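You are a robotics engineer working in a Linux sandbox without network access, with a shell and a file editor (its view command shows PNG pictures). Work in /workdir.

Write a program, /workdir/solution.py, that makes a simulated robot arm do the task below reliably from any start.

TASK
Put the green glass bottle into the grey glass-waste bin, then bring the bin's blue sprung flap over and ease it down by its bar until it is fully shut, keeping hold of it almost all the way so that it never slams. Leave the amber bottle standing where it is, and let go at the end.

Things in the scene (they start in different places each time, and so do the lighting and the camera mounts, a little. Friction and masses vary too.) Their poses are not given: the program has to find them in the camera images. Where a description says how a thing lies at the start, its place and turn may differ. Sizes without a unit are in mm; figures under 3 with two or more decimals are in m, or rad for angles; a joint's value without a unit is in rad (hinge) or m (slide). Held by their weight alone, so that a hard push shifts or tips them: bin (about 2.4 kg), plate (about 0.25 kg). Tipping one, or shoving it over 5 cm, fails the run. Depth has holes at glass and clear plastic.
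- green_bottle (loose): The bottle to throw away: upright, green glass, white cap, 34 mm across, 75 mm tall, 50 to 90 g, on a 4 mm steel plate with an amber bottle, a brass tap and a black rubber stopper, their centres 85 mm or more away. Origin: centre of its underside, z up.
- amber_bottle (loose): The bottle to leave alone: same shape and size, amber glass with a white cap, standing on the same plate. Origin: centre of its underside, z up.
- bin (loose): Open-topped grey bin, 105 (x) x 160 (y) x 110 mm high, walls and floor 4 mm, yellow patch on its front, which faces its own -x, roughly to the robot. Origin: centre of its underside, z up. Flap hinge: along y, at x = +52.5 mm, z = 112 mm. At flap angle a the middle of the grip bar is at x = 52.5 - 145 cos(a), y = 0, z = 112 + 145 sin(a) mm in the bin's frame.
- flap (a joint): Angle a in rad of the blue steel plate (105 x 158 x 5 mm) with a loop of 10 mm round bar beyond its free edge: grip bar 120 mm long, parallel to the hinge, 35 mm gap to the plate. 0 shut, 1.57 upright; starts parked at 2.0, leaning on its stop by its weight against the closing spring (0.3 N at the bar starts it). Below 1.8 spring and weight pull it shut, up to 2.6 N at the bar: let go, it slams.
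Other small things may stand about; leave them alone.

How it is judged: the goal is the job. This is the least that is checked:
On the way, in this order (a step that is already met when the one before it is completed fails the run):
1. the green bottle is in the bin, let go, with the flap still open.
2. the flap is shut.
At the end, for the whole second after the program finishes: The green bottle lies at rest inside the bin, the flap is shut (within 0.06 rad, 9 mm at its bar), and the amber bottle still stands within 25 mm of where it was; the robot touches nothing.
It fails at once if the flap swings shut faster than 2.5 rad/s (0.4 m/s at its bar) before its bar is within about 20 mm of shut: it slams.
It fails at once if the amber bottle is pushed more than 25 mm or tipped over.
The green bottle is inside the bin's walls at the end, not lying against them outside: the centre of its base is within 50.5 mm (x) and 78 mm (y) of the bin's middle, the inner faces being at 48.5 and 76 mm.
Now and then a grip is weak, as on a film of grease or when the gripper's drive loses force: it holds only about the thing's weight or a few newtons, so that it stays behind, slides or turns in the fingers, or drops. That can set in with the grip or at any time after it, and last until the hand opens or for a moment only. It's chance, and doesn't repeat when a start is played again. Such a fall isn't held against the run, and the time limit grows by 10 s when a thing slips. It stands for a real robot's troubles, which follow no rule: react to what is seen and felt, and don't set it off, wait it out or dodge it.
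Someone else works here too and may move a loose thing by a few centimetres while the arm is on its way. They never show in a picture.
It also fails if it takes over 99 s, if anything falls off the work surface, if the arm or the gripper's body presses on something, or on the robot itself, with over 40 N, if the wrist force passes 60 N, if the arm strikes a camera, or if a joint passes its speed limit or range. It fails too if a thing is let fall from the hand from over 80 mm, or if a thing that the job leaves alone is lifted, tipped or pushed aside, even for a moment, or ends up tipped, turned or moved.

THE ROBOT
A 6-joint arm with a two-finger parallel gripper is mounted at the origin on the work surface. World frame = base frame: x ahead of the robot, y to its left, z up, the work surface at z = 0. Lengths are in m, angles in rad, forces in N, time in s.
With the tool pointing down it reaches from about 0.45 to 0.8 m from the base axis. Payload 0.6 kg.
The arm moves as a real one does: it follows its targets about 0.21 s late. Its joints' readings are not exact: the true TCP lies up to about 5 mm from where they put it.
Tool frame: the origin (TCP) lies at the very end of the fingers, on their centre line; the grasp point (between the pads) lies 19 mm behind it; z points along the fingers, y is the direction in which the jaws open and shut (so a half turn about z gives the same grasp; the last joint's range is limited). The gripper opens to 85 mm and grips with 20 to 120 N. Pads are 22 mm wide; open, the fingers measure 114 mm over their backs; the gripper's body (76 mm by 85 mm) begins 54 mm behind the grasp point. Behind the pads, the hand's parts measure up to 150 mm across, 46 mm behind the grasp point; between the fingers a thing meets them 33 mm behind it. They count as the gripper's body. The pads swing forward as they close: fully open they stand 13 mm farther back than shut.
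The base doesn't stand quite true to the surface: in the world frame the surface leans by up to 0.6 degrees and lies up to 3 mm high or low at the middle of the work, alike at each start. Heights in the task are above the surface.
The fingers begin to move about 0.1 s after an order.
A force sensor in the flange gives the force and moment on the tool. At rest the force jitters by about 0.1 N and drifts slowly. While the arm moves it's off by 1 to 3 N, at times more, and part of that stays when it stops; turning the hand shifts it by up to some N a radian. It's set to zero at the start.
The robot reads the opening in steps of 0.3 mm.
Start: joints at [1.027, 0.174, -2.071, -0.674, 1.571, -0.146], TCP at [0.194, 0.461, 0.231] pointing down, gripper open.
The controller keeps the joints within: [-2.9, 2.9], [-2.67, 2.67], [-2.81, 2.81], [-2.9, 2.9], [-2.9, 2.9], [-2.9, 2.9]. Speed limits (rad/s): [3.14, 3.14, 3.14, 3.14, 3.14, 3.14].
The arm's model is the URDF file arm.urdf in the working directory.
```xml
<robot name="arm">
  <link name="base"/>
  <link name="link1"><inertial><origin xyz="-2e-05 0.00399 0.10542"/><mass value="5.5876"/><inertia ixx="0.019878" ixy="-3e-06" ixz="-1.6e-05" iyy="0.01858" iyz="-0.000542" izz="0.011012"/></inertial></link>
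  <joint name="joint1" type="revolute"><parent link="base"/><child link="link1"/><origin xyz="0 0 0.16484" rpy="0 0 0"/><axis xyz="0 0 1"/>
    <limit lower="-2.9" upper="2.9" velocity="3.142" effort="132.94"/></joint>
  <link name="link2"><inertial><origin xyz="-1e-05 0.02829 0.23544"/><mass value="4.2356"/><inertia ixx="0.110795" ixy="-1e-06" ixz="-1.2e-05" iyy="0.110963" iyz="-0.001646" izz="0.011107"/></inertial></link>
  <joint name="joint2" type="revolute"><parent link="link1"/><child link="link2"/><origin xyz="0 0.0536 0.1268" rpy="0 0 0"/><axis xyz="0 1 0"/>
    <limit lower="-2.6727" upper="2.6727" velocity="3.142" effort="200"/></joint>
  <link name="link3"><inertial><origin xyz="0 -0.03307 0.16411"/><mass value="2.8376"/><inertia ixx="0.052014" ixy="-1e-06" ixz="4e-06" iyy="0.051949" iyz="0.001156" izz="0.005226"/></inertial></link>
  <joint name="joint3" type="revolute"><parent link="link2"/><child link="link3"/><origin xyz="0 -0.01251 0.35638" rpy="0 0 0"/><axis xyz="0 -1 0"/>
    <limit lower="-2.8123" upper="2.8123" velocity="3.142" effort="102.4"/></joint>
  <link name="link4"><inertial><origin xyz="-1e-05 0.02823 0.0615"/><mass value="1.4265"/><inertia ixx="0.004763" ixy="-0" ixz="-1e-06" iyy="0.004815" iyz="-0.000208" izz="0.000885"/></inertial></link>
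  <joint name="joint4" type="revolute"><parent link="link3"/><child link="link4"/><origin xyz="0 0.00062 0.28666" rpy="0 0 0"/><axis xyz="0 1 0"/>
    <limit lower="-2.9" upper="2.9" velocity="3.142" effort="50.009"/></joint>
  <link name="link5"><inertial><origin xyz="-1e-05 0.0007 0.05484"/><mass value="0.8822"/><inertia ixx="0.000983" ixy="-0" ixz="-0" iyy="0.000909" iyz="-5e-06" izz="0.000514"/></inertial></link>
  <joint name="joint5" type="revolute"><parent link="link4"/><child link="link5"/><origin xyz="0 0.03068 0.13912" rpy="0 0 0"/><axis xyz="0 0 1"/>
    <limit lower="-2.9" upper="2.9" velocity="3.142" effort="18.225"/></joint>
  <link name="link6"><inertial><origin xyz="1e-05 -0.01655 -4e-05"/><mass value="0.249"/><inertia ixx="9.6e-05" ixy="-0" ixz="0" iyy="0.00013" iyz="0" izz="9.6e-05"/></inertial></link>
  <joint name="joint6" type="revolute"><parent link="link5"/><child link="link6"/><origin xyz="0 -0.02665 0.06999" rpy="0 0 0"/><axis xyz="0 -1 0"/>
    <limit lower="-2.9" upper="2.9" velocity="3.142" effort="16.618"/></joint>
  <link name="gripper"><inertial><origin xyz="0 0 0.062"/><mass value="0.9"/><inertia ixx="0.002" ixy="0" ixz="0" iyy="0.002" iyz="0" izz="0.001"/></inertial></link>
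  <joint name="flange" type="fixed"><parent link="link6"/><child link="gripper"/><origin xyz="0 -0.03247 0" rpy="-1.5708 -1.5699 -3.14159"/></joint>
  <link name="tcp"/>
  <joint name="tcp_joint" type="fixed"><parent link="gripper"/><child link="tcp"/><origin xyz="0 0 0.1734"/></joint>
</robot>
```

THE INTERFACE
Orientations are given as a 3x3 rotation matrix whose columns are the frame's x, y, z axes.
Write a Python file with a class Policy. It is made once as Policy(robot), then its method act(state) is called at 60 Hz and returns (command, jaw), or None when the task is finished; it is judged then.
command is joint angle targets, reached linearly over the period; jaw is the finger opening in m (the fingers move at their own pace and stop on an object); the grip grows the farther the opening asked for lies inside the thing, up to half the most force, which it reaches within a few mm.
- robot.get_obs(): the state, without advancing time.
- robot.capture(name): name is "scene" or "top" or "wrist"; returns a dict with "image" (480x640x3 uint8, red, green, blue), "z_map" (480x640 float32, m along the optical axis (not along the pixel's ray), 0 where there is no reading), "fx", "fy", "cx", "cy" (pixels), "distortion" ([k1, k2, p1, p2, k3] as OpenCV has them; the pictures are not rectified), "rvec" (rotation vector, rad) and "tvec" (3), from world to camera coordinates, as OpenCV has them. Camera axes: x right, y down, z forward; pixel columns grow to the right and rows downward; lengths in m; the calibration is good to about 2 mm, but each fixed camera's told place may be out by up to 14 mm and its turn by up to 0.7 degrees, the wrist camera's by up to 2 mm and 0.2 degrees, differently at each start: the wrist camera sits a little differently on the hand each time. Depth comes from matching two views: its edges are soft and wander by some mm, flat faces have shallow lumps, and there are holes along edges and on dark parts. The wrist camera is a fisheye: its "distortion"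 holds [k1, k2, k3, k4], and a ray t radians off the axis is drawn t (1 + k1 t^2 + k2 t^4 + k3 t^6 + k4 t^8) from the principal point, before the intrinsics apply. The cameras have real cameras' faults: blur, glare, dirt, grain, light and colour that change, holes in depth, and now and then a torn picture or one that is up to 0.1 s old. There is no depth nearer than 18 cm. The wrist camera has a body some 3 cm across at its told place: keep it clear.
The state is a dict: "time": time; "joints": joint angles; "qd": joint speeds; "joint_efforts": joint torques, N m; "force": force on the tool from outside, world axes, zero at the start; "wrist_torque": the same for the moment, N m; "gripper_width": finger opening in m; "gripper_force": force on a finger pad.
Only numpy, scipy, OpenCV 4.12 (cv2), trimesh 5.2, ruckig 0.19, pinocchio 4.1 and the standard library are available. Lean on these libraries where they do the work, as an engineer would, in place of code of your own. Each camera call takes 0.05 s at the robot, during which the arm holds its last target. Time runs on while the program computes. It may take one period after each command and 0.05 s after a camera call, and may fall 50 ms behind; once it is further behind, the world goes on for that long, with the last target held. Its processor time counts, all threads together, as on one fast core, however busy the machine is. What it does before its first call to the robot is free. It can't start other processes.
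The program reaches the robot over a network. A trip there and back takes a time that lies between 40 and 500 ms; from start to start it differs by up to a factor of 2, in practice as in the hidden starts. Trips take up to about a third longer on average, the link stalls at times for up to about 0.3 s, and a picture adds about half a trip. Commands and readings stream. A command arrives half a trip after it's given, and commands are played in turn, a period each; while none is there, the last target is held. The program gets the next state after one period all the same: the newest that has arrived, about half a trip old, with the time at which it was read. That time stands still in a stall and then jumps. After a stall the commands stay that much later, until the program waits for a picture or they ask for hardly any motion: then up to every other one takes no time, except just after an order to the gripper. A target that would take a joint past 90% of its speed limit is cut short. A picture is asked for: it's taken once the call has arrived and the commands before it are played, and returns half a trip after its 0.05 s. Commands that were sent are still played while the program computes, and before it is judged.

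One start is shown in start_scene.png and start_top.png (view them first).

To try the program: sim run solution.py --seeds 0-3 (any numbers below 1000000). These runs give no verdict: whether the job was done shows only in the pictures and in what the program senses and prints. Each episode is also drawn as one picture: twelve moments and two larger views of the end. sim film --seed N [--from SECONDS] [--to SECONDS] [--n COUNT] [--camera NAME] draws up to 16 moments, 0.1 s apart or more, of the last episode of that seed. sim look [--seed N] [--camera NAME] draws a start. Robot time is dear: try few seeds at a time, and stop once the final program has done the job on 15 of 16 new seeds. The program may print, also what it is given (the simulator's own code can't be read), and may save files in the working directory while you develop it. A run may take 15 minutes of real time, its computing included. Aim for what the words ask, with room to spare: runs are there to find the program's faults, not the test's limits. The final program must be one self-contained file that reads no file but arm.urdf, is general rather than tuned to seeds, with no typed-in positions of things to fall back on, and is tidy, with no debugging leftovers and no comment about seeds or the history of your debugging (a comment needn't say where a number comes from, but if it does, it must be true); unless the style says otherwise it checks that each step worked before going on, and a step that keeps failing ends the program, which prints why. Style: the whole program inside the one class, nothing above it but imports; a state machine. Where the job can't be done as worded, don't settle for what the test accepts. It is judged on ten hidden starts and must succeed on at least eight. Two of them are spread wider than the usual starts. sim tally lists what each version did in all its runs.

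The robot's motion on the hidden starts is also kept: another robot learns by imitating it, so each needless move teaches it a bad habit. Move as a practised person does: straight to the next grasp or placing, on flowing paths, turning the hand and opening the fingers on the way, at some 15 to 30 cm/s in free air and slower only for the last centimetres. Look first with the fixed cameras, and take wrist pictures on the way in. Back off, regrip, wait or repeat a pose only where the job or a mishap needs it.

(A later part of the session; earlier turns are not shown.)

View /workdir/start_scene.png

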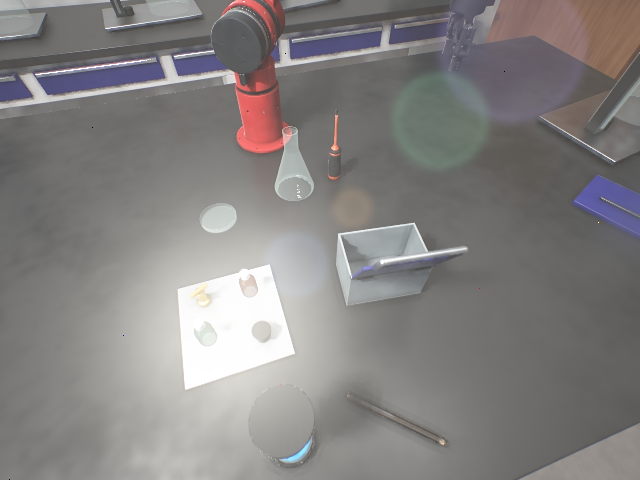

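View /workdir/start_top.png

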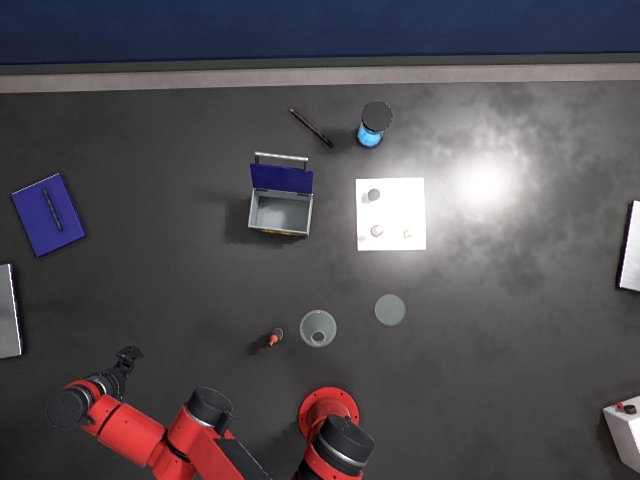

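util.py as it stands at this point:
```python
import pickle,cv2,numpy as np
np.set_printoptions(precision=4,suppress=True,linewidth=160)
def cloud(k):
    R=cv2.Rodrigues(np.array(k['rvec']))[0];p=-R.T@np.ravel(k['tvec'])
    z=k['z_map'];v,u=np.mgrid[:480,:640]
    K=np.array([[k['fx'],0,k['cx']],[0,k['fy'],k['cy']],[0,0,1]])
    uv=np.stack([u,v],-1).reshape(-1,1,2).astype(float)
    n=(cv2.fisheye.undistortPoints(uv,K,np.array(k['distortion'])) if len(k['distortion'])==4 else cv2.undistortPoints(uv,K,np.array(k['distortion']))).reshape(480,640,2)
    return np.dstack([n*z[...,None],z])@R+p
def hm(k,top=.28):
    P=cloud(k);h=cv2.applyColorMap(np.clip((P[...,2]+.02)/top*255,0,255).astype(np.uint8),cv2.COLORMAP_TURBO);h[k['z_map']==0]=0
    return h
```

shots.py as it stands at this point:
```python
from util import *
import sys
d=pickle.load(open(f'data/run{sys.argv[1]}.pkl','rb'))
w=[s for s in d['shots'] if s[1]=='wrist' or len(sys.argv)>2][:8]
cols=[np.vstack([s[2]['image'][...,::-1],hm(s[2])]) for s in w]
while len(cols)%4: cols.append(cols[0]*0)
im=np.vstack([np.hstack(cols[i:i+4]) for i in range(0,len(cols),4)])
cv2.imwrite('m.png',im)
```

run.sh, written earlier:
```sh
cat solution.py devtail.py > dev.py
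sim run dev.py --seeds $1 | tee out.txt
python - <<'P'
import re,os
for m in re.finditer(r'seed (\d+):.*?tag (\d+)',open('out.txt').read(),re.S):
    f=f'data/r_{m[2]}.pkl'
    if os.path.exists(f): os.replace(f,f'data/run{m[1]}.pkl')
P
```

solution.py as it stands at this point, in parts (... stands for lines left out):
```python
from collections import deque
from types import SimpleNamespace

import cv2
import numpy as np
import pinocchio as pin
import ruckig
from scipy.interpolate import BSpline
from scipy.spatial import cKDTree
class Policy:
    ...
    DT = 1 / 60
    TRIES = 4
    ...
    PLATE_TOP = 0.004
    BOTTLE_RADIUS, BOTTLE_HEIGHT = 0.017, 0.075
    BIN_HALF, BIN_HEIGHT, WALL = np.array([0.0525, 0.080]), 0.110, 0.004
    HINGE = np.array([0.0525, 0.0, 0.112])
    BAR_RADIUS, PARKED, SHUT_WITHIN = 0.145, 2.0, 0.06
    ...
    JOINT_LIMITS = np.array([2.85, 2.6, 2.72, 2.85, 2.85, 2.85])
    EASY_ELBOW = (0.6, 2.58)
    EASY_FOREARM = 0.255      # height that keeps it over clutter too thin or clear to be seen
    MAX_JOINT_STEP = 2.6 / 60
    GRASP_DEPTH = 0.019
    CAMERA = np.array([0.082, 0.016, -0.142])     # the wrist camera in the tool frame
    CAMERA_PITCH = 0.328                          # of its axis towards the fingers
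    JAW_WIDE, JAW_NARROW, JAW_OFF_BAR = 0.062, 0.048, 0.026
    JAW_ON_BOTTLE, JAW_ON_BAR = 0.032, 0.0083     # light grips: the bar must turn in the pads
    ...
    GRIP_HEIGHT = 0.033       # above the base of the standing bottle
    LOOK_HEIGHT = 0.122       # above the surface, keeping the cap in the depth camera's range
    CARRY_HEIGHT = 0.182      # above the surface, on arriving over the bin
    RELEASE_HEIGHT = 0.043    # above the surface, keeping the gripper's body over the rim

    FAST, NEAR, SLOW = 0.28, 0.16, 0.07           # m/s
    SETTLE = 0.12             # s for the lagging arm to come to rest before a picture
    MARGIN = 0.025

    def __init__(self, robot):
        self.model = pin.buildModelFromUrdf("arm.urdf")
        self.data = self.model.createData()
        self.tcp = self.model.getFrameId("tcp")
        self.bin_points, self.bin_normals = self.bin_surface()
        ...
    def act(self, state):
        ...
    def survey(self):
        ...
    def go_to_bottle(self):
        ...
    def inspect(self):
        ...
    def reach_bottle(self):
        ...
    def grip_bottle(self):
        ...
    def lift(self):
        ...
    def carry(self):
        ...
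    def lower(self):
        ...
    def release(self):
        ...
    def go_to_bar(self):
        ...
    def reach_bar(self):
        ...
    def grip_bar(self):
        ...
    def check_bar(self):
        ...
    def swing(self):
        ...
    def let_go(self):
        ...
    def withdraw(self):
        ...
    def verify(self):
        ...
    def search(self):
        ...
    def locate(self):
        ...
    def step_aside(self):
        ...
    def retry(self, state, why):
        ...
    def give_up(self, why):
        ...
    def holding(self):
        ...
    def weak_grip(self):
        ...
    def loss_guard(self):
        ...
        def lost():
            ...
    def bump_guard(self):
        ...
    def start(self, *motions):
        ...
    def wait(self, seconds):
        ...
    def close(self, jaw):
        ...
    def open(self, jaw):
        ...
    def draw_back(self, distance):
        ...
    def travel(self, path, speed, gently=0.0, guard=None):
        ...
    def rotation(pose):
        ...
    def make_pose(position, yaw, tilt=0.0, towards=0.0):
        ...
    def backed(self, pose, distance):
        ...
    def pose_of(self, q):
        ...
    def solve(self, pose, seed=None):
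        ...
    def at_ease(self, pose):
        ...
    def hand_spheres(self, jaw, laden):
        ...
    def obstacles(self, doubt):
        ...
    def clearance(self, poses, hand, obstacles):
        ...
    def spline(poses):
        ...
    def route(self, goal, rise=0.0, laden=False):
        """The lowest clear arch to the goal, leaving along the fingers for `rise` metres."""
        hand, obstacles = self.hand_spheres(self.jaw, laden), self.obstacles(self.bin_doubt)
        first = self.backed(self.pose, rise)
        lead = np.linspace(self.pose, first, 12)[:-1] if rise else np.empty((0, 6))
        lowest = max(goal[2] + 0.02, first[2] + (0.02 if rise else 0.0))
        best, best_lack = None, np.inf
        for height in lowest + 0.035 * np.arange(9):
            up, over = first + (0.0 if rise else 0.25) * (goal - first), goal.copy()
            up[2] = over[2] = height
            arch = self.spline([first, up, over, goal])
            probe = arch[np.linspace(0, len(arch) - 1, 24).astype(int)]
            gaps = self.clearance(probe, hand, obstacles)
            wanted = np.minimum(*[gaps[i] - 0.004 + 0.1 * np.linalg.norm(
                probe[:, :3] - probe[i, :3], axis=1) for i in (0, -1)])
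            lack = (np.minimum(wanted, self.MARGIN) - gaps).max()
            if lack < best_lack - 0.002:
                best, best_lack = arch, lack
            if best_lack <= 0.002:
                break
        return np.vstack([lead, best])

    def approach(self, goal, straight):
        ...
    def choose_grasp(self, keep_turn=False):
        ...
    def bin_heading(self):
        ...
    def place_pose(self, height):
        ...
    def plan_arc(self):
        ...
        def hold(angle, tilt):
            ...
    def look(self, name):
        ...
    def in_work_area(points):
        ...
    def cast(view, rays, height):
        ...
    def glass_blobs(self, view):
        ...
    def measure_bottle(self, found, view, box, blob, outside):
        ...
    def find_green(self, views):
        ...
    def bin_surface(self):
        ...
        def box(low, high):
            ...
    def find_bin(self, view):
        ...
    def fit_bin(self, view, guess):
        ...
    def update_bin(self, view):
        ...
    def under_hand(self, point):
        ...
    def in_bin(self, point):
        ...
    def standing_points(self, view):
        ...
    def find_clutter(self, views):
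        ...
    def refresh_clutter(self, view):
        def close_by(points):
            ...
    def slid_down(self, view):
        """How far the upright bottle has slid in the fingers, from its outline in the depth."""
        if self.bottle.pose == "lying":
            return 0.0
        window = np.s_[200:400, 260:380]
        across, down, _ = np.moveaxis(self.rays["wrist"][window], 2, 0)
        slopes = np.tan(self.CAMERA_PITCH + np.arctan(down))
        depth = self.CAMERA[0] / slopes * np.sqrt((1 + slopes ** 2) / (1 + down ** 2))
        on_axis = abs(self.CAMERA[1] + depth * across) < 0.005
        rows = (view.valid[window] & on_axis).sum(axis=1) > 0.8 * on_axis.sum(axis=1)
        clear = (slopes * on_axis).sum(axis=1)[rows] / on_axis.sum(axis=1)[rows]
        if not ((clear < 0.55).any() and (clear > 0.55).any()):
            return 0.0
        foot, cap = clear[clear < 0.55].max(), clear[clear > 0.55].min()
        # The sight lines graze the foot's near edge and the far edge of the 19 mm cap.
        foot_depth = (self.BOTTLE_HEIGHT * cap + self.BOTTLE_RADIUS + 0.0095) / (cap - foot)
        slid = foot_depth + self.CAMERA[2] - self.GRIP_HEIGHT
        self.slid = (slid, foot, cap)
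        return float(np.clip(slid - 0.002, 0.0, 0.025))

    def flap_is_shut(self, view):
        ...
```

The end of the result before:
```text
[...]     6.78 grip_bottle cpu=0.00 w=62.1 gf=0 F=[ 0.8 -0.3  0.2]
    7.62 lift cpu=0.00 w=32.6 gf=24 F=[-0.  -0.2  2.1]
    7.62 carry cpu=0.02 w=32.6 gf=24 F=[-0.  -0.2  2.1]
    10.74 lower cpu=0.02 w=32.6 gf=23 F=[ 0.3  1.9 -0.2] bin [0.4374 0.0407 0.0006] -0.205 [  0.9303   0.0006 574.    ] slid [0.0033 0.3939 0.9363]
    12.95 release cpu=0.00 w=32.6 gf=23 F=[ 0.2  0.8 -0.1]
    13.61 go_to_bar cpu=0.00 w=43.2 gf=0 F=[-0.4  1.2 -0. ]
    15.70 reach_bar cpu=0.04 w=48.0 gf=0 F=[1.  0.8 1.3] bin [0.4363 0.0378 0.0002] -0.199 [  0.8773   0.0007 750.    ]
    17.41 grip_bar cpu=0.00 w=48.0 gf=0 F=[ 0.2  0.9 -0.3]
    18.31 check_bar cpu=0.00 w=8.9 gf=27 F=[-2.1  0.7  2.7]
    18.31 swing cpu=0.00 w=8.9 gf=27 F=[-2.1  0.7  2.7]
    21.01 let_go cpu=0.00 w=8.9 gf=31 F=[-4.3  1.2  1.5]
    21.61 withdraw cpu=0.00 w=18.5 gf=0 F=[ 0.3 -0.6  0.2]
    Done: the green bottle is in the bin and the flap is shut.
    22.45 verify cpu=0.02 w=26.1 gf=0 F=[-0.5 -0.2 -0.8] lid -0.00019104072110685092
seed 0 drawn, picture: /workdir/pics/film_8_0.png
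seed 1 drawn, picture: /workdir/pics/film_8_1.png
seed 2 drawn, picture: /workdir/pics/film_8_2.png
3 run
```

```bash
cd /workdir; cat > at.py <<'E'
from util import *
import sys
from solution import Policy
p=Policy(None)
d=pickle.load(open(f'data/run{sys.argv[1]}.pkl','rb'));L=d['log'];T=float(sys.argv[2])
t=np.array([l[1]['time'] for l in L]);P=np.array([p.pose_of(np.array(l[1]['joints']))[:3] for l in L])
b=d['shots'][2][5][:3,3] if len(sys.argv)<4 else np.array(eval(sys.argv[3]))
for dt in (-1.5,-1,-.5,-.25,0,.25):
    x=np.array([np.interp(T+dt,t,c) for c in P.T]);print(dt,x,np.linalg.norm(x-b).round(3),np.linalg.norm((x-b)[:2]).round(3))
m=t<T-1.5;print('min before',np.linalg.norm(P[m]-b,axis=1).min())
E
python at.py 2 11.1; python at.py 3 3.7; python shots.py 2
```

View /workdir/pics/film_8_2.png

```text
-1.5 [ 0.4787 -0.1809  0.3083] 0.389 0.239
-1 [ 0.469  -0.0774  0.3417] 0.367 0.137
-0.5 [0.4377 0.0183 0.2934] 0.294 0.037
-0.25 [0.4288 0.0377 0.251 ] 0.25 0.015
0 [0.4258 0.0431 0.2243] 0.223 0.009
0.25 [0.4228 0.0485 0.1976] 0.196 0.003
min before 0.29217646879703124
-1.5 [0.301  0.3796 0.2238] 0.606 0.564
-1 [0.379  0.3109 0.2152] 0.515 0.468
-0.5 [0.4449 0.2306 0.1965] 0.418 0.369
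-0.25 [0.4703 0.1907 0.1796] 0.369 0.323
0 [0.4845 0.1642 0.1549] 0.331 0.294
0.25 [0.4906 0.1516 0.1337] 0.31 0.28
min before 0.609486905570889
```

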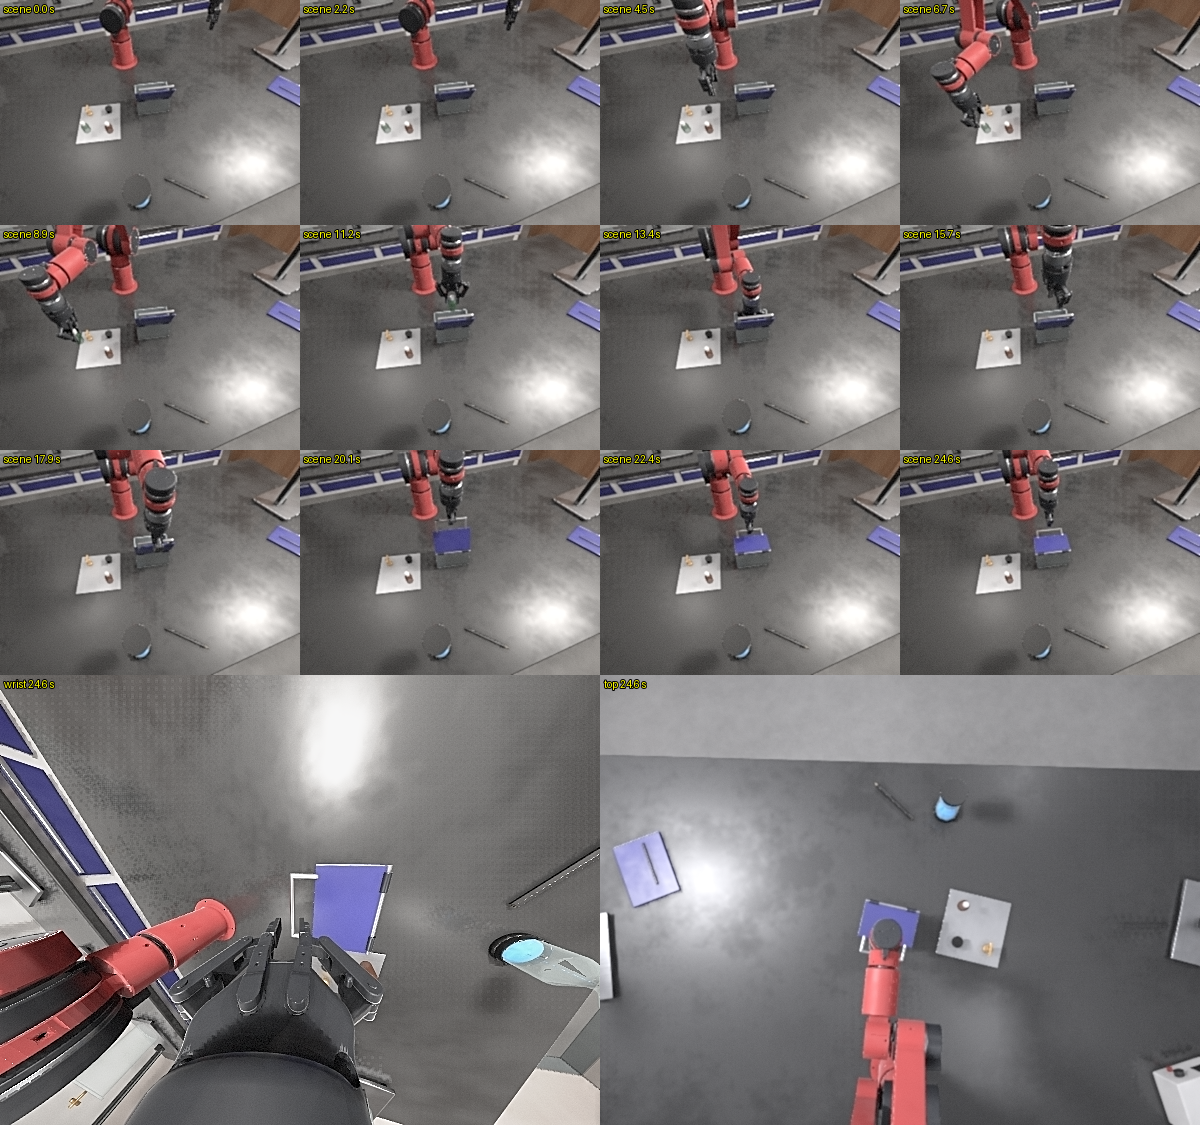

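```bash
cd /workdir; python - <<'E'
s=open('solution.py').read()
def rep(a,b):
    global s
    assert s.count(a)==1,(s.count(a),a)
    s=s.replace(a,b)
i=s.index("        best, best_lack = None");j=s.index("            probe = arch")
s=s[:i]+'''        # Over the flap, or with the bottle round its front: the cheapest detours first.
        detours = sorted(product(0.03 * np.arange(10), (0.0, 0.05, 0.1) if laden else (0.0,)),
                         key=lambda detour: detour[0] + 0.5 * detour[1])
        best, best_lack = None, np.inf
        for lift, swerve in detours:
            up, over = first + (0.0 if rise else 0.25) * (goal - first), goal.copy()
            up[2] = over[2] = lowest + lift
            over[:3] -= swerve * self.bin.rotation[:, 0]
            arch = self.spline([first, up, over, goal])
'''+s[j:]
rep("from types","from itertools import product\nfrom types")
rep("MARGIN = 0.025","MARGIN = 0.02")
rep("slid - 0.002","slid - 0.004")
rep("        return np.vstack([lead, best])","        self.lack = best_lack\n        return np.vstack([lead, best])")
open('solution.py','w').write(s)
E
cat > plan.py <<'E'
from util import *
import time,pinocchio as pin,sys
from types import SimpleNamespace as NS
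from solution import Policy
rng=np.random.default_rng(int(sys.argv[1]));wide=len(sys.argv)>2
def cyl(c,r,h): return [(c[0]+r*np.cos(t),c[1]+r*np.sin(t),z) for t in np.arange(12)*.52 for z in np.arange(.02,h+.001,.01)]
for it in range(30):
    p=Policy(None);p.q=np.array([1.0268,0.1737,-2.0801,-0.6685,1.5708,-0.1462]);p.pose=p.pose_of(p.q);p.jaw=.085
    side=rng.choice([-1,1])
    b=np.array([rng.uniform(*((.38,.68) if wide else (.42,.63))),rng.uniform(-.08,.25)*side*(1.4 if wide else 1),0]);yaw=rng.uniform(-.26,.26)*(1.8 if wide else 1)
    p.bin=pin.SE3(pin.rpy.rpyToMatrix(0,0,yaw),b)
    pc=b[:2]+[rng.uniform(-.03,.04),-side*rng.uniform(.215,.3)]
    it4=pc+rng.permutation(np.array([[1,1],[1,-1],[-1,1],[-1,-1]]))*rng.uniform(.043,.055)
    p.bottle=NS(at=np.r_[it4[0],.029],pose='standing',ground=.004,heading=0)
    p.clutter=np.array(cyl(it4[1],.017,.055)+cyl(it4[1],.01,.08)+cyl(it4[2],.02,.06)+cyl(it4[3],.018,.035))
    out=f'{b[:2]} {yaw:5.2f} {it4[0]}'
    def leg(name,f):
        global out
        t=time.process_time();p.lack=0;r=f();t=time.process_time()-t
        if r is None: out+=f' {name} FAIL';return False
        qs=[];ps=[]
        for _ in p.motion: qs.append(p.q);ps.append(p.pose)
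        qs=np.array(qs);e=np.linalg.norm(p.pose_of(p.q)[:3]-p.pose[:3])
        out+=f' |{name} {len(qs)/60:.1f}s z{np.max(ps,0)[2]:.2f} lack{max(p.lack,0)*1e3:.0f} c{t*1e3:.0f}'+(' LIM' if (abs(qs)>p.JOINT_LIMITS+.02).any() or e>1e-3 else '')
        return True
    p.obs=dict(force=np.zeros(3),gripper_force=20,gripper_width=.033)
    ok=leg('go',p.go_to_bottle)
    if ok:
        y0=p.grasp[3];p.grasp=p.choose_grasp(True);out+=f' j6={p.q[5]:.1f} d{p.grasp[3]-y0:.1f} t{np.hypot(*p.grasp[4:]):.1f}'
        p.start(p.travel(p.approach(p.grasp,.055),.16));list(p.motion);p.jaw=.032
        ok=leg('carry',p.carry)
    if ok:
        p.bin_doubt=0;g=p.place_pose(p.RELEASE_HEIGHT)
        if g is None: out+=' place FAIL';ok=False
    if ok:
        p.start(p.travel(p.approach(g,.12),.16));list(p.motion)
        out+=f' gap{p.clearance([g],p.hand_spheres(.048,False),p.obstacles(0))[0]*1e3:.0f}'
        ok=leg('bar',p.go_to_bar)
    if ok: out+=f' tilt {-p.arc[0][5]:.2f} {-p.arc[-1][5]:.2f} j3 {p.solve(p.arc[-1])[0][2]:.2f}'
    print(out)
E
python plan.py 0; echo; python plan.py 1 w
```

```text
[ 0.4767 -0.0665] -0.25 [ 0.5531 -0.3095] |go 4.2s z0.33 lack0 c18 j6=-2.8 d0.0 t0.0 |carry 2.6s z0.32 lack1 c47 gap10 |bar 2.1s z0.29 lack0 c6 tilt -0.24 -0.07 j3 -2.56
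[0.6164 0.1892] -0.26 [0.6997 0.0247] |go 3.5s z0.33 lack0 c27 j6=-1.2 d0.0 t0.0 |carry 3.0s z0.36 lack7 c78 gap11 |bar 2.2s z0.29 lack0 c6 tilt -0.10 0.19 j3 -2.11
[ 0.4829 -0.0595] -0.25 [0.5092 0.2601] |go 2.2s z0.23 lack0 c6 j6=-2.2 d0.0 t0.0 |carry 2.1s z0.19 lack0 c8 gap12 |bar 2.1s z0.29 lack0 c6 tilt -0.24 -0.05 j3 -2.56
[0.6294 0.2437]  0.10 [ 0.6966 -0.0815] |go 3.5s z0.23 lack0 c8 j6=-2.7 d0.0 t0.0 |carry 2.3s z0.19 lack0 c11 gap12 |bar 2.2s z0.29 lack0 c6 tilt 0.05 0.20 j3 -2.06
[ 0.5303 -0.0224] -0.01 [0.5157 0.3189] |go 2.9s z0.23 lack0 c6 j6=2.8 d0.0 t0.0 |carry 2.3s z0.19 lack0 c6 gap12 |bar 2.2s z0.29 lack0 c5 tilt -0.25 0.15 j3 -2.57
[0.5448 0.0315] -0.06 [ 0.5241 -0.2558] |go 3.7s z0.23 lack0 c7 j6=-2.7 d0.0 t0.0 |carry 2.1s z0.19 lack1 c7 gap12 |bar 2.1s z0.29 lack0 c5 tilt -0.25 0.20 j3 -2.54
[0.5853 0.001 ]  0.20 [0.5068 0.192 ] |go 3.0s z0.23 lack0 c7 j6=2.6 d0.0 t0.0 |carry 1.9s z0.21 lack0 c11 gap11 |bar 2.3s z0.29 lack0 c5 tilt -0.20 0.20 j3 -2.40
[0.4309 0.0535] -0.16 [ 0.3562 -0.2619] |go 3.6s z0.24 lack0 c11 j6=-2.7 d0.0 t0.0 |carry 2.3s z0.19 lack0 c8 gap12 |bar 2.2s z0.29 lack0 c6 tilt -0.25 -0.22 j3 -2.56
[0.6178 0.0405] -0.21 [ 0.5774 -0.3078] |go 4.0s z0.23 lack0 c7 j6=-2.7 d0.0 t0.0 |carry 2.4s z0.19 lack0 c12 gap12 |bar 2.2s z0.29 lack0 c5 tilt -0.15 0.20 j3 -2.26
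[ 0.5093 -0.1247]  0.26 [0.5947 0.1784] |go 3.3s z0.23 lack0 c7 j6=2.8 d0.0 t0.0 |carry 2.7s z0.30 lack0 c50 gap11 |bar 2.3s z0.29 lack0 c5 tilt -0.24 0.19 j3 -2.56
[ 0.585  -0.0568]  0.12 [0.553  0.2891] |go 3.0s z0.23 lack0 c7 j6=2.8 d0.0 t0.0 |carry 2.4s z0.21 lack0 c14 gap11 |bar 2.3s z0.29 lack0 c5 tilt -0.20 0.20 j3 -2.39
[ 0.6233 -0.0751]  0.19 [ 0.7156 -0.4252] |go 5.1s z0.28 lack1 c24 j6=1.7 d0.0 t0.2 |carry 2.5s z0.19 lack0 c8 gap11 |bar 2.2s z0.29 lack0 c5 tilt -0.10 0.20 j3 -2.23
[0.5208 0.0033]  0.16 [0.6038 0.2893] |go 3.1s z0.23 lack0 c7 j6=2.7 d0.0 t0.0 |carry 2.6s z0.28 lack0 c36 gap11 |bar 2.2s z0.29 lack0 c5 tilt -0.25 0.10 j3 -2.57
[ 0.4285 -0.1616]  0.06 [0.3513 0.0654] |go 3.2s z0.23 lack0 c22 j6=2.8 d0.0 t0.2 |carry 2.0s z0.19 lack2 c4 gap11 |bar 2.3s z0.29 lack0 c6 tilt -0.25 -0.12 j3 -2.57
[0.4339 0.1976] -0.23 [ 0.4777 -0.1037] |go 3.3s z0.28 lack0 c13 j6=-2.7 d0.0 t0.0 |carry 2.5s z0.25 lack2 c33 gap11 |bar 2.3s z0.29 lack0 c5 tilt -0.24 0.00 j3 -2.56
[0.4708 0.2131] -0.14 [ 0.3998 -0.0761] |go 2.9s z0.23 lack0 c7 j6=-2.8 d0.0 t0.0 |carry 2.1s z0.19 lack0 c6 gap11 |bar 2.3s z0.29 lack0 c4 tilt -0.25 0.20 j3 -2.56
[0.5377 0.0152] -0.05 [ 0.6124 -0.2056] |go 4.1s z0.35 lack0 c17 j6=-2.8 d0.0 t0.0 |carry 2.2s z0.23 lack1 c22 gap10 |bar 2.1s z0.29 lack0 c5 tilt -0.25 0.20 j3 -2.57
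[ 0.5447 -0.1999] -0.18 [0.5961 0.1453] |go 3.4s z0.23 lack0 c7 j6=2.8 d0.0 t0.0 |carry 2.3s z0.19 lack0 c7 gap11 |bar 2.2s z0.29 lack0 c5 tilt -0.25 0.20 j3 -2.42
[ 0.5943 -0.0767] -0.07 [ 0.6212 -0.3986] |go 5.1s z0.31 lack0 c14 j6=2.4 d0.0 t0.0 |carry 2.3s z0.19 lack1 c11 gap12 |bar 2.2s z0.29 lack0 c5 tilt -0.15 0.20 j3 -2.36
[0.4466 0.2054] -0.23 [ 0.3886 -0.1009] |go 3.1s z0.23 lack0 c16 j6=-2.8 d0.0 t0.2 |carry 2.4s z0.19 lack0 c13 gap11 |bar 2.3s z0.29 lack0 c5 tilt -0.24 0.10 j3 -2.57
[0.4849 0.009 ]  0.19 [ 0.5715 -0.3043] |go 4.7s z0.28 lack0 c13 j6=2.4 d0.0 t0.0 |carry 2.3s z0.19 lack0 c13 gap11 |bar 2.3s z0.29 lack0 c6 tilt -0.25 -0.05 j3 -2.57
[0.4584 0.2104]  0.16 [ 0.5271 -0.138 ] |go 3.3s z0.23 lack2 c8 j6=-2.6 d0.0 t0.0 |carry 2.4s z0.19 lack2 c7 gap12 |bar 2.2s z0.29 lack0 c5 tilt -0.25 0.05 j3 -2.57
[ 0.4719 -0.0334]  0.09 [ 0.5458 -0.2087] |go 4.4s z0.33 lack0 c17 j6=2.3 d0.0 t0.0 |carry 2.1s z0.23 lack0 c25 gap11 |bar 2.3s z0.29 lack0 c6 tilt -0.25 -0.10 j3 -2.56
[ 0.5415 -0.0159]  0.01 [ 0.505  -0.1954] |go 4.0s z0.23 lack0 c7 j6=2.2 d0.0 t0.0 |carry 1.8s z0.21 lack0 c9 gap12 |bar 2.2s z0.29 lack0 c5 tilt -0.25 0.20 j3 -2.56
[0.5823 0.2428]  0.05 [ 0.5247 -0.038 ] |go 3.0s z0.23 lack0 c7 j6=-2.7 d0.0 t0.0 |carry 2.1s z0.19 lack0 c4 gap12 |bar 2.2s z0.29 lack0 c5 tilt -0.10 0.20 j3 -2.21
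[ 0.5465 -0.2376] -0.22 [ 0.5952 -0.0031] |go 3.7s z0.23 lack0 c7 j6=2.6 d0.0 t0.0 |carry 2.0s z0.21 lack1 c11 gap11 |bar 2.3s z0.29 lack0 c5 tilt -0.20 0.20 j3 -2.36
[0.5724 0.051 ] -0.05 [0.5496 0.2522] |go 2.4s z0.23 lack0 c6 j6=-2.5 d0.0 t0.0 |carry 1.8s z0.21 lack0 c10 gap13 |bar 2.2s z0.29 lack0 c5 tilt -0.25 0.20 j3 -2.44
[ 0.4468 -0.0557] -0.22 [ 0.4265 -0.3757] |go 4.3s z0.31 lack0 c15 j6=-2.8 d0.0 t0.0 |carry 2.4s z0.21 lack0 c20 gap10 |bar 2.1s z0.29 lack0 c6 tilt -0.24 -0.17 j3 -2.56
[ 0.4868 -0.1546] -0.02 [0.4469 0.0822] |go 3.2s z0.23 lack0 c7 j6=2.6 d0.0 t0.0 |carry 2.0s z0.21 lack0 c9 gap11 |bar 2.3s z0.29 lack0 c5 tilt -0.25 0.07 j3 -2.57
[0.5897 0.0813]  0.25 [ 0.6227 -0.1653] |go 4.2s z0.23 lack0 c6 j6=2.4 d0.0 t0.0 |carry 2.0s z0.21 lack0 c11 gap11 |bar 2.2s z0.29 lack0 c5 tilt -0.19 0.19 j3 -2.37

[0.6651 0.0454]  0.42 [0.6091 0.3443] |go 3.1s z0.23 lack0 c8 j6=2.8 d0.0 t0.0 |carry 2.3s z0.21 lack0 c21 gap11 |bar 2.2s z0.29 lack0 c6 tilt -0.00 0.18 j3 -2.08
[0.3883 0.2361]  0.04 [ 0.3329 -0.0943] |go 3.0s z0.23 lack0 c40 j6=-2.8 d0.0 t0.2 |carry 2.4s z0.19 lack0 c7 gap11 |bar 2.3s z0.29 lack0 c6 tilt -0.25 -0.12 j3 -2.57
[ 0.5009 -0.018 ] -0.22 [ 0.5782 -0.2021] |go 4.0s z0.35 lack0 c21 j6=-1.6 d0.0 t0.0 |carry 2.8s z0.34 lack5 c72 gap13 |bar 2.2s z0.29 lack0 c5 tilt -0.24 0.02 j3 -2.57
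[0.5974 0.138 ] -0.21 [ 0.5343 -0.2038] |go 3.6s z0.23 lack0 c8 j6=-2.8 d0.0 t0.0 |carry 2.3s z0.19 lack1 c8 gap11 |bar 2.3s z0.29 lack0 c5 tilt -0.15 0.20 j3 -2.25
[ 0.613  -0.1712]  0.39 [0.6365 0.1394] |go 3.4s z0.23 lack0 c7 j6=2.6 d0.0 t0.0 |carry 2.6s z0.28 lack0 c42 gap11 |bar 2.3s z0.29 lack0 c5 tilt -0.14 0.18 j3 -2.11
[ 0.6358 -0.1619] -0.22 [0.7094 0.0516] |go 3.9s z0.23 lack0 c8 j6=2.8 d0.0 t0.0 |carry 1.9s z0.21 lack0 c18 gap12 |bar 2.2s z0.29 lack0 c6 tilt -0.00 0.19 j3 -2.15
[0.6259 0.2037]  0.27 [ 0.556  -0.0263] |go 3.0s z0.23 lack0 c8 j6=-2.6 d0.0 t0.0 |carry 1.9s z0.19 lack2 c8 gap10 |bar 2.1s z0.29 lack0 c6 tilt -0.00 0.19 j3 -2.14
[ 0.6384 -0.293 ] -0.03 [ 0.6806 -0.1304] |go 4.0s z0.23 lack0 c8 j6=2.0 d0.0 t0.0 |carry 1.9s z0.21 lack1 c14 gap11 |bar 2.2s z0.29 lack0 c7 tilt 0.10 0.20 j3 -1.93
[ 0.4646 -0.0126]  0.13 [ 0.4372 -0.2557] |go 4.3s z0.24 lack0 c9 j6=2.3 d0.0 t0.0 |carry 1.9s z0.21 lack0 c10 gap11 |bar 2.3s z0.29 lack0 c6 tilt -0.25 -0.12 j3 -2.57
[ 0.5569 -0.1007]  0.16 [ 0.6421 -0.335 ] |go 4.9s z0.31 lack0 c15 j6=2.4 d0.0 t0.0 |carry 2.0s z0.21 lack0 c13 gap11 |bar 2.3s z0.29 lack0 c5 tilt -0.25 0.20 j3 -2.45
[0.6106 0.0142]  0.31 [0.5374 0.3469] |go 2.9s z0.23 lack0 c7 j6=2.7 d0.0 t0.0 |carry 2.3s z0.21 lack0 c13 gap11 |bar 2.3s z0.29 lack0 c5 tilt -0.14 0.19 j3 -2.30
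[ 0.5874 -0.0295] -0.10 [ 0.5135 -0.3111] |go 3.9s z0.23 lack0 c7 j6=-2.7 d0.0 t0.0 |carry 2.3s z0.19 lack2 c4 gap10 |bar 2.1s z0.29 lack0 c5 tilt -0.20 0.20 j3 -2.40
[ 0.4941 -0.2231]  0.14 [0.4416 0.1184] |go 3.2s z0.23 lack0 c6 j6=2.8 d0.0 t0.0 |carry 2.3s z0.19 lack2 c6 gap11 |bar 2.3s z0.29 lack0 c5 tilt -0.25 0.20 j3 -2.47
[0.5431 0.0213]  0.46 [0.478 0.206] |go 3.0s z0.23 lack0 c7 j6=2.6 d0.0 t0.0 |carry 1.9s z0.21 lack0 c16 gap11 |bar 2.3s z0.29 lack0 c5 tilt -0.22 0.18 j3 -2.51
[ 0.4186 -0.0618] -0.07 [0.4869 0.1402] |go 3.1s z0.23 lack0 c8 j6=2.7 d0.0 t0.0 |carry 2.1s z0.21 lack0 c20 gap11 |bar 2.2s z0.29 lack0 c8 tilt -0.25 -0.27 j3 -2.55
[0.4895 0.0952] -0.12 [ 0.4204 -0.0904] |go 3.0s z0.23 lack0 c8 j6=-2.6 d0.0 t0.0 |carry 1.9s z0.21 lack0 c10 gap12 |bar 2.2s z0.29 lack0 c6 tilt -0.25 0.02 j3 -2.57
[ 0.553  -0.3369]  0.26 [ 0.6297 -0.1087] |go 4.1s z0.23 lack0 c7 j6=2.6 d0.0 t0.0 |carry 2.5s z0.32 lack0 c53 gap11 |bar 2.3s z0.29 lack0 c6 tilt -0.15 0.19 j3 -2.01
[ 0.5301 -0.0764] -0.01 [ 0.5615 -0.3492] |go 4.9s z0.31 lack0 c14 j6=2.4 d0.0 t0.0 |carry 2.1s z0.21 lack0 c13 gap11 |bar 2.2s z0.29 lack0 c5 tilt -0.25 0.20 j3 -2.58
[ 0.5377 -0.0431]  0.44 [ 0.5803 -0.2387] |go 4.4s z0.28 lack1 c13 j6=2.2 d0.0 t0.0 |carry 1.8s z0.21 lack0 c11 gap11 |bar 2.3s z0.29 lack0 c5 tilt -0.23 0.18 j3 -2.50
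[0.4363 0.0693] -0.25 [ 0.5166 -0.1275] |go 3.5s z0.33 lack0 c20 j6=-1.7 d0.0 t0.0 |carry 2.7s z0.32 lack8 c76 gap12 |bar 2.2s z0.29 lack0 c7 tilt -0.24 -0.17 j3 -2.58
[0.5365 0.0307] -0.10 [ 0.6196 -0.154 ] |go 4.2s z0.42 lack2 c26 j6=-2.8 d0.0 t0.0 |carry 2.6s z0.34 lack0 c51 gap13 |bar 2.2s z0.29 lack0 c5 tilt -0.25 0.20 j3 -2.57
[0.5725 0.064 ] -0.11 [ 0.5313 -0.106 ] |go 3.2s z0.23 lack0 c8 j6=-2.8 d0.0 t0.0 |carry 1.8s z0.21 lack1 c10 gap13 |bar 2.2s z0.29 lack0 c5 tilt -0.25 0.20 j3 -2.43
[0.6045 0.0926] -0.27 [ 0.5917 -0.0777] |go 3.4s z0.28 lack0 c15 j6=-2.2 d0.0 t0.0 |carry 2.0s z0.23 lack0 c27 gap12 |bar 2.2s z0.29 lack0 c6 tilt -0.14 0.19 j3 -2.26
[0.6347 0.1678]  0.29 [ 0.6972 -0.1264] |go 4.2s z0.23 lack0 c7 j6=2.4 d0.0 t0.0 |carry 2.3s z0.19 lack0 c9 gap12 |bar 2.2s z0.29 lack0 c6 tilt -0.00 0.19 j3 -2.15
[ 0.4916 -0.1084] -0.35 [0.5274 0.1041] |go 2.6s z0.23 lack0 c7 j6=-2.4 d0.0 t0.0 |carry 1.9s z0.21 lack0 c12 gap12 |bar 2.1s z0.29 lack0 c6 tilt -0.23 0.02 j3 -2.57
[0.6384 0.2264]  0.10 [ 0.6831 -0.1097] |go 3.6s z0.23 lack0 c8 j6=-2.7 d0.0 t0.0 |carry 2.3s z0.19 lack0 c7 gap12 |bar 2.2s z0.29 lack0 c8 tilt 0.05 0.20 j3 -2.06
[ 0.542  -0.2455]  0.03 [ 0.5099 -0.0726] |go 3.6s z0.23 lack0 c9 j6=2.2 d0.0 t0.0 |carry 1.8s z0.21 lack0 c10 gap11 |bar 2.3s z0.29 lack0 c5 tilt -0.25 0.20 j3 -2.32
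[ 0.6656 -0.0407]  0.01 [ 0.6892 -0.3602] |go 4.9s z0.24 lack0 c9 j6=2.4 d0.0 t0.0 |carry 2.2s z0.19 lack0 c8 gap12 |bar 2.2s z0.29 lack0 c7 tilt -0.00 0.20 j3 -2.11
[0.4325 0.0234]  0.03 [0.4851 0.2687] |go 2.9s z0.23 lack0 c8 j6=2.7 d0.0 t0.0 |carry 2.2s z0.21 lack0 c19 gap12 |bar 2.2s z0.29 lack0 c7 tilt -0.25 -0.22 j3 -2.57
[ 0.6616 -0.1016] -0.36 [ 0.703  -0.3706] |go 4.8s z0.35 lack0 c21 j6=-2.8 d0.0 t0.0 |carry 2.5s z0.28 lack0 c44 gap13 |bar 2.2s z0.29 lack0 c6 tilt -0.00 0.19 j3 -2.09
```

```bash
cd /workdir; bash run.sh 4-9 | grep -vE " (reach_bottle|carry|swing|grip_bottle|grip_bar|withdraw|go_to_bar) cpu|tag|drawn"
```

```text
seed 4: ran (21.36 s, 0.12 s of it while the program computed)
  peaks (forces smoothed over 0.04 s; joint_speed as a share of its limit): {'wrist_N': 9.54, 'joint_speed': 0.47}
  printed:
    0.00 survey cpu=0.19 w=85.4 gf=0 F=[0. 0. 0.] bottle [ 0.5352 -0.2228  0.0278] standing g=0.081 bin [0.4955 0.0918 0.0004] -0.201 [  0.931   0.001 768.   ]
    0.00 go_to_bottle cpu=0.02 w=85.4 gf=0 F=[0. 0. 0.] grasp [ 0.5352 -0.2228  0.0358  2.2404  0.      0.    ]
    4.58 inspect cpu=0.04 w=62.1 gf=0 F=[ 2.8  0.6 -0.4] bottle [ 0.5451 -0.2201  0.0301] standing g=0.131
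    6.75 lift cpu=0.00 w=32.6 gf=24 F=[ 2.8 -0.8  2.5]
    9.27 lower cpu=0.03 w=32.6 gf=24 F=[ 4.9 -0.9 -0.9] bin [ 0.5004  0.0938 -0.0003] -0.208 [  0.9374   0.0006 575.    ] slid [0.0063 0.3892 0.9132]
    11.00 release cpu=0.00 w=32.6 gf=24 F=[ 4.2  0.2 -0.6]
    13.69 reach_bar cpu=0.03 w=48.0 gf=0 F=[1.1 0.4 0.5] bin [0.5009 0.092  0.0001] -0.211 [  0.8766   0.0007 778.    ]
    15.65 check_bar cpu=0.00 w=8.9 gf=27 F=[-1.3 -0.4  2.4]
    18.28 let_go cpu=0.00 w=8.9 gf=30 F=[-4.4 -0.3 -1.4]
    Done: the green bottle is in the bin and the flap is shut.
    19.61 verify cpu=0.02 w=26.1 gf=0 F=[ 0.2 -0.3  0.4] lid -0.01100273394300972
seed 5: ran (22.37 s, 0.12 s of it while the program computed)
  peaks (forces smoothed over 0.04 s; joint_speed as a share of its limit): {'wrist_N': 6.09, 'joint_speed': 0.49}
  printed:
    0.00 survey cpu=0.18 w=85.4 gf=0 F=[0. 0. 0.] bottle [0.6166 0.0508 0.0288] standing g=0.053 bin [ 0.5928 -0.2782  0.001 ] -0.103 [  0.8246   0.0024 838.    ]
    0.00 go_to_bottle cpu=0.01 w=85.4 gf=0 F=[0. 0. 0.] grasp [ 0.6166  0.0508  0.0368 -2.0445 -0.      0.    ]
    4.52 inspect cpu=0.05 w=62.1 gf=0 F=[ 0.9 -3.2  0.8] bottle [0.6151 0.0531 0.0285] standing g=0.107
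    6.83 lift cpu=0.00 w=32.6 gf=23 F=[ 1.9 -4.3  1.3]
    9.25 lower cpu=0.02 w=32.6 gf=23 F=[-1.  -3.6 -0.1] bin [ 0.5956 -0.2726  0.0016] -0.110 [  0.9329   0.0006 596.    ] slid [0.0047 0.3845 0.9132]
    11.16 release cpu=0.00 w=32.6 gf=23 F=[ 0.3 -3.  -0.5]
    13.97 reach_bar cpu=0.03 w=48.0 gf=0 F=[ 2.  -3.8 -0. ] bin [ 0.5945 -0.2749  0.002 ] -0.111 [  0.8761   0.0006 565.    ]
    16.35 check_bar cpu=0.00 w=8.9 gf=27 F=[ 3.1 -4.   1.3]
    18.98 let_go cpu=0.00 w=8.9 gf=26 F=[ 3.4 -4.7 -1.6]
    Done: the green bottle is in the bin and the flap is shut.
    20.38 verify cpu=0.02 w=26.1 gf=0 F=[ 2.1 -3.5  0. ] lid -0.018376033308325785
seed 6: ran (24.16 s, 0.15 s of it while the program computed)
  peaks (forces smoothed over 0.04 s; joint_speed as a share of its limit): {'wrist_N': 13.32, 'joint_speed': 0.45}
  printed:
    0.00 survey cpu=0.18 w=85.4 gf=0 F=[0. 0. 0.] bottle [0.4012 0.0525 0.0269] standing g=0.017 bin [ 0.4379  0.1283 -0.0006] -0.044 [  0.9371   0.0011 858.    ]
    0.00 go_to_bottle cpu=0.04 w=85.4 gf=0 F=[0. 0. 0.] grasp [0.4012 0.0525 0.0349 2.6479 0.     0.    ]
    Trying again: the green bottle is elsewhere.
    3.66 inspect cpu=0.06 w=62.1 gf=0 F=[-4.7 -1.5  0.6] bottle [ 0.3794 -0.1833  0.0319] standing g=0.111
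    3.66 go_to_bottle cpu=0.01 w=62.1 gf=0 F=[-4.7 -1.5  0.6] grasp [ 0.3794 -0.1833  0.0399  2.0479  0.      0.    ]
    5.87 inspect cpu=0.02 w=62.1 gf=0 F=[-3.   0.4 -0. ] bottle [ 0.3809 -0.1857  0.0348] standing g=0.071
    8.22 lift cpu=0.00 w=32.2 gf=20 F=[-2.7  0.   2.2]
    10.47 lower cpu=0.03 w=32.2 gf=20 F=[-4.1 -0.4  0.6] bin [0.4357 0.1336 0.004 ] -0.061 [  0.9272   0.0007 659.    ] slid [0.0063 0.3939 0.9208]
    12.47 release cpu=0.00 w=32.2 gf=20 F=[-3.5 -1.7 -0.4]
    15.37 reach_bar cpu=0.04 w=48.0 gf=0 F=[-2.5  0.3  0.7] bin [0.438  0.1314 0.0043] -0.063 [  0.8762   0.0009 800.    ]
    17.99 check_bar cpu=0.00 w=8.9 gf=26 F=[-4.5 -0.1  2.7]
    20.58 let_go cpu=0.00 w=8.9 gf=29 F=[-6.3  1.1  1.8]
    Done: the green bottle is in the bin and the flap is shut.
    22.01 verify cpu=0.02 w=26.1 gf=0 F=[-1.2  0.8 -0.3] lid -0.02738229271272585
seed 7: ran (22.57 s, 0.14 s of it while the program computed)
  peaks (forces smoothed over 0.04 s; joint_speed as a share of its limit): {'wrist_N': 5.49, 'joint_speed': 0.47}
  printed:
    0.00 survey cpu=0.19 w=85.4 gf=0 F=[0. 0. 0.] bottle [0.5354 0.1814 0.0275] standing g=0.075 bin [ 0.5468 -0.1278  0.0008] -0.122 [  0.8227   0.0017 880.    ]
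    0.00 go_to_bottle cpu=0.01 w=85.4 gf=0 F=[0. 0. 0.] grasp [ 0.5354  0.1814  0.0355 -1.3633 -0.     -0.    ]
    3.94 inspect cpu=0.05 w=62.1 gf=0 F=[-1.9 -4.2  1.1] bottle [0.5345 0.1852 0.0297] standing g=0.083
    6.45 lift cpu=0.00 w=32.6 gf=22 F=[-2.8 -2.4  2. ]
    8.93 lower cpu=0.03 w=32.6 gf=22 F=[-3.  -0.3  0. ] bin [ 0.5466 -0.1207  0.0024] -0.137 [  0.9412   0.0007 646.    ] slid [0.0048 0.3939 0.9285]
    10.89 release cpu=0.00 w=32.6 gf=22 F=[-3.6  0.8 -0.9]
    13.82 reach_bar cpu=0.04 w=48.0 gf=0 F=[-3.4 -1.7  0.5] bin [ 0.5453 -0.1202  0.0031] -0.132 [  0.8861   0.0006 483.    ]
    16.31 check_bar cpu=0.00 w=8.9 gf=27 F=[-1.8 -2.   0.8]
    19.00 let_go cpu=0.00 w=8.9 gf=28 F=[-5.7 -0.6 -0.9]
    Done: the green bottle is in the bin and the flap is shut.
    20.50 verify cpu=0.02 w=26.1 gf=0 F=[-3.7 -2.3 -1.4] lid -0.01988651355618317
seed 8: ran (21.17 s, 0.08 s of it while the program computed)
  peaks (forces smoothed over 0.04 s; joint_speed as a share of its limit): {'wrist_N': 10.57, 'joint_speed': 0.46}; upsets: ['bin was moved 16 mm at 8.9 s']
  printed:
    0.00 survey cpu=0.16 w=85.4 gf=0 F=[0. 0. 0.] bottle [ 0.5286 -0.189   0.0299] standing g=0.066 bin [ 0.5474  0.1712 -0.0012] 0.135 [  0.819   0.002 696.   ]
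    0.00 go_to_bottle cpu=0.01 w=85.4 gf=0 F=[0. 0. 0.] grasp [ 0.5286 -0.189   0.0379  2.0766  0.      0.    ]
    4.28 inspect cpu=0.05 w=62.1 gf=0 F=[ 3.3 -0.4 -0.9] bottle [ 0.528  -0.179   0.0335] standing g=0.069
    6.42 lift cpu=0.00 w=32.6 gf=20 F=[ 3.6 -0.2  2. ]
    8.76 lower cpu=0.03 w=32.2 gf=20 F=[ 5.1  3.7 -0.5] bin [0.5517 0.1947 0.0028] 0.141 [  0.9462   0.0007 762.    ] slid [0.0063 0.3892 0.9132]
    10.69 release cpu=0.00 w=32.2 gf=20 F=[ 5.5  3.4 -0.5]
    13.40 reach_bar cpu=0.04 w=48.0 gf=0 F=[ 2.3 -0.1 -0.3] bin [0.5537 0.1943 0.0034] 0.139 [  0.8809   0.0009 823.    ]
    15.47 check_bar cpu=0.00 w=8.9 gf=26 F=[ 0.2 -0.9  1.9]
    18.10 let_go cpu=0.00 w=8.9 gf=28 F=[-3.2 -1.3  0.7]
    Done: the green bottle is in the bin and the flap is shut.
    19.42 verify cpu=0.02 w=26.1 gf=0 F=[1.6 0.2 0.7] lid -0.02607484829183149
seed 9: ran (21.23 s, 0.06 s of it while the program computed)
  peaks (forces smoothed over 0.04 s; joint_speed as a share of its limit): {'wrist_N': 6.2, 'joint_speed': 0.48}; upsets: ['bin was moved 22 mm at 6.4 s']
  printed:
    0.00 survey cpu=0.16 w=85.4 gf=0 F=[0. 0. 0.] bottle [ 0.6308 -0.022   0.0272] standing g=0.054 bin [ 0.6442 -0.2195  0.0012] 0.123 [  0.8454   0.0018 757.    ]
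    0.00 go_to_bottle cpu=0.01 w=85.4 gf=0 F=[0. 0. 0.] grasp [ 0.6308 -0.022   0.0352 -2.7185 -0.      0.    ]
    4.58 inspect cpu=0.05 w=62.1 gf=0 F=[-3.   3.4  0.2] bottle [ 0.6173 -0.0222  0.0297] standing g=0.061
    6.72 lift cpu=0.00 w=32.6 gf=23 F=[-3.4  2.2  1. ]
    8.55 lower cpu=0.03 w=32.6 gf=23 F=[-2.6  0.8  0.4] bin [ 0.6125 -0.2285  0.0021] 0.137 [  0.9475   0.0006 743.    ] slid [0.0017 0.3845 0.9285]
    10.70 release cpu=0.00 w=32.6 gf=23 F=[-2.8  2.4 -1.8]
    13.32 reach_bar cpu=0.03 w=48.0 gf=0 F=[-4.  -0.5  0.5] bin [ 0.6102 -0.2309  0.0023] 0.140 [  0.8695   0.0005 567.    ]
    15.48 check_bar cpu=0.00 w=8.9 gf=27 F=[-3.2 -0.   1.2]
    18.04 let_go cpu=0.00 w=8.9 gf=26 F=[-0.6 -0.4 -2.7]
    Done: the green bottle is in the bin and the flap is shut.
    19.43 verify cpu=0.02 w=26.1 gf=0 F=[-4.2  0.1 -0.3] lid -0.016263707331708056
6 run
```

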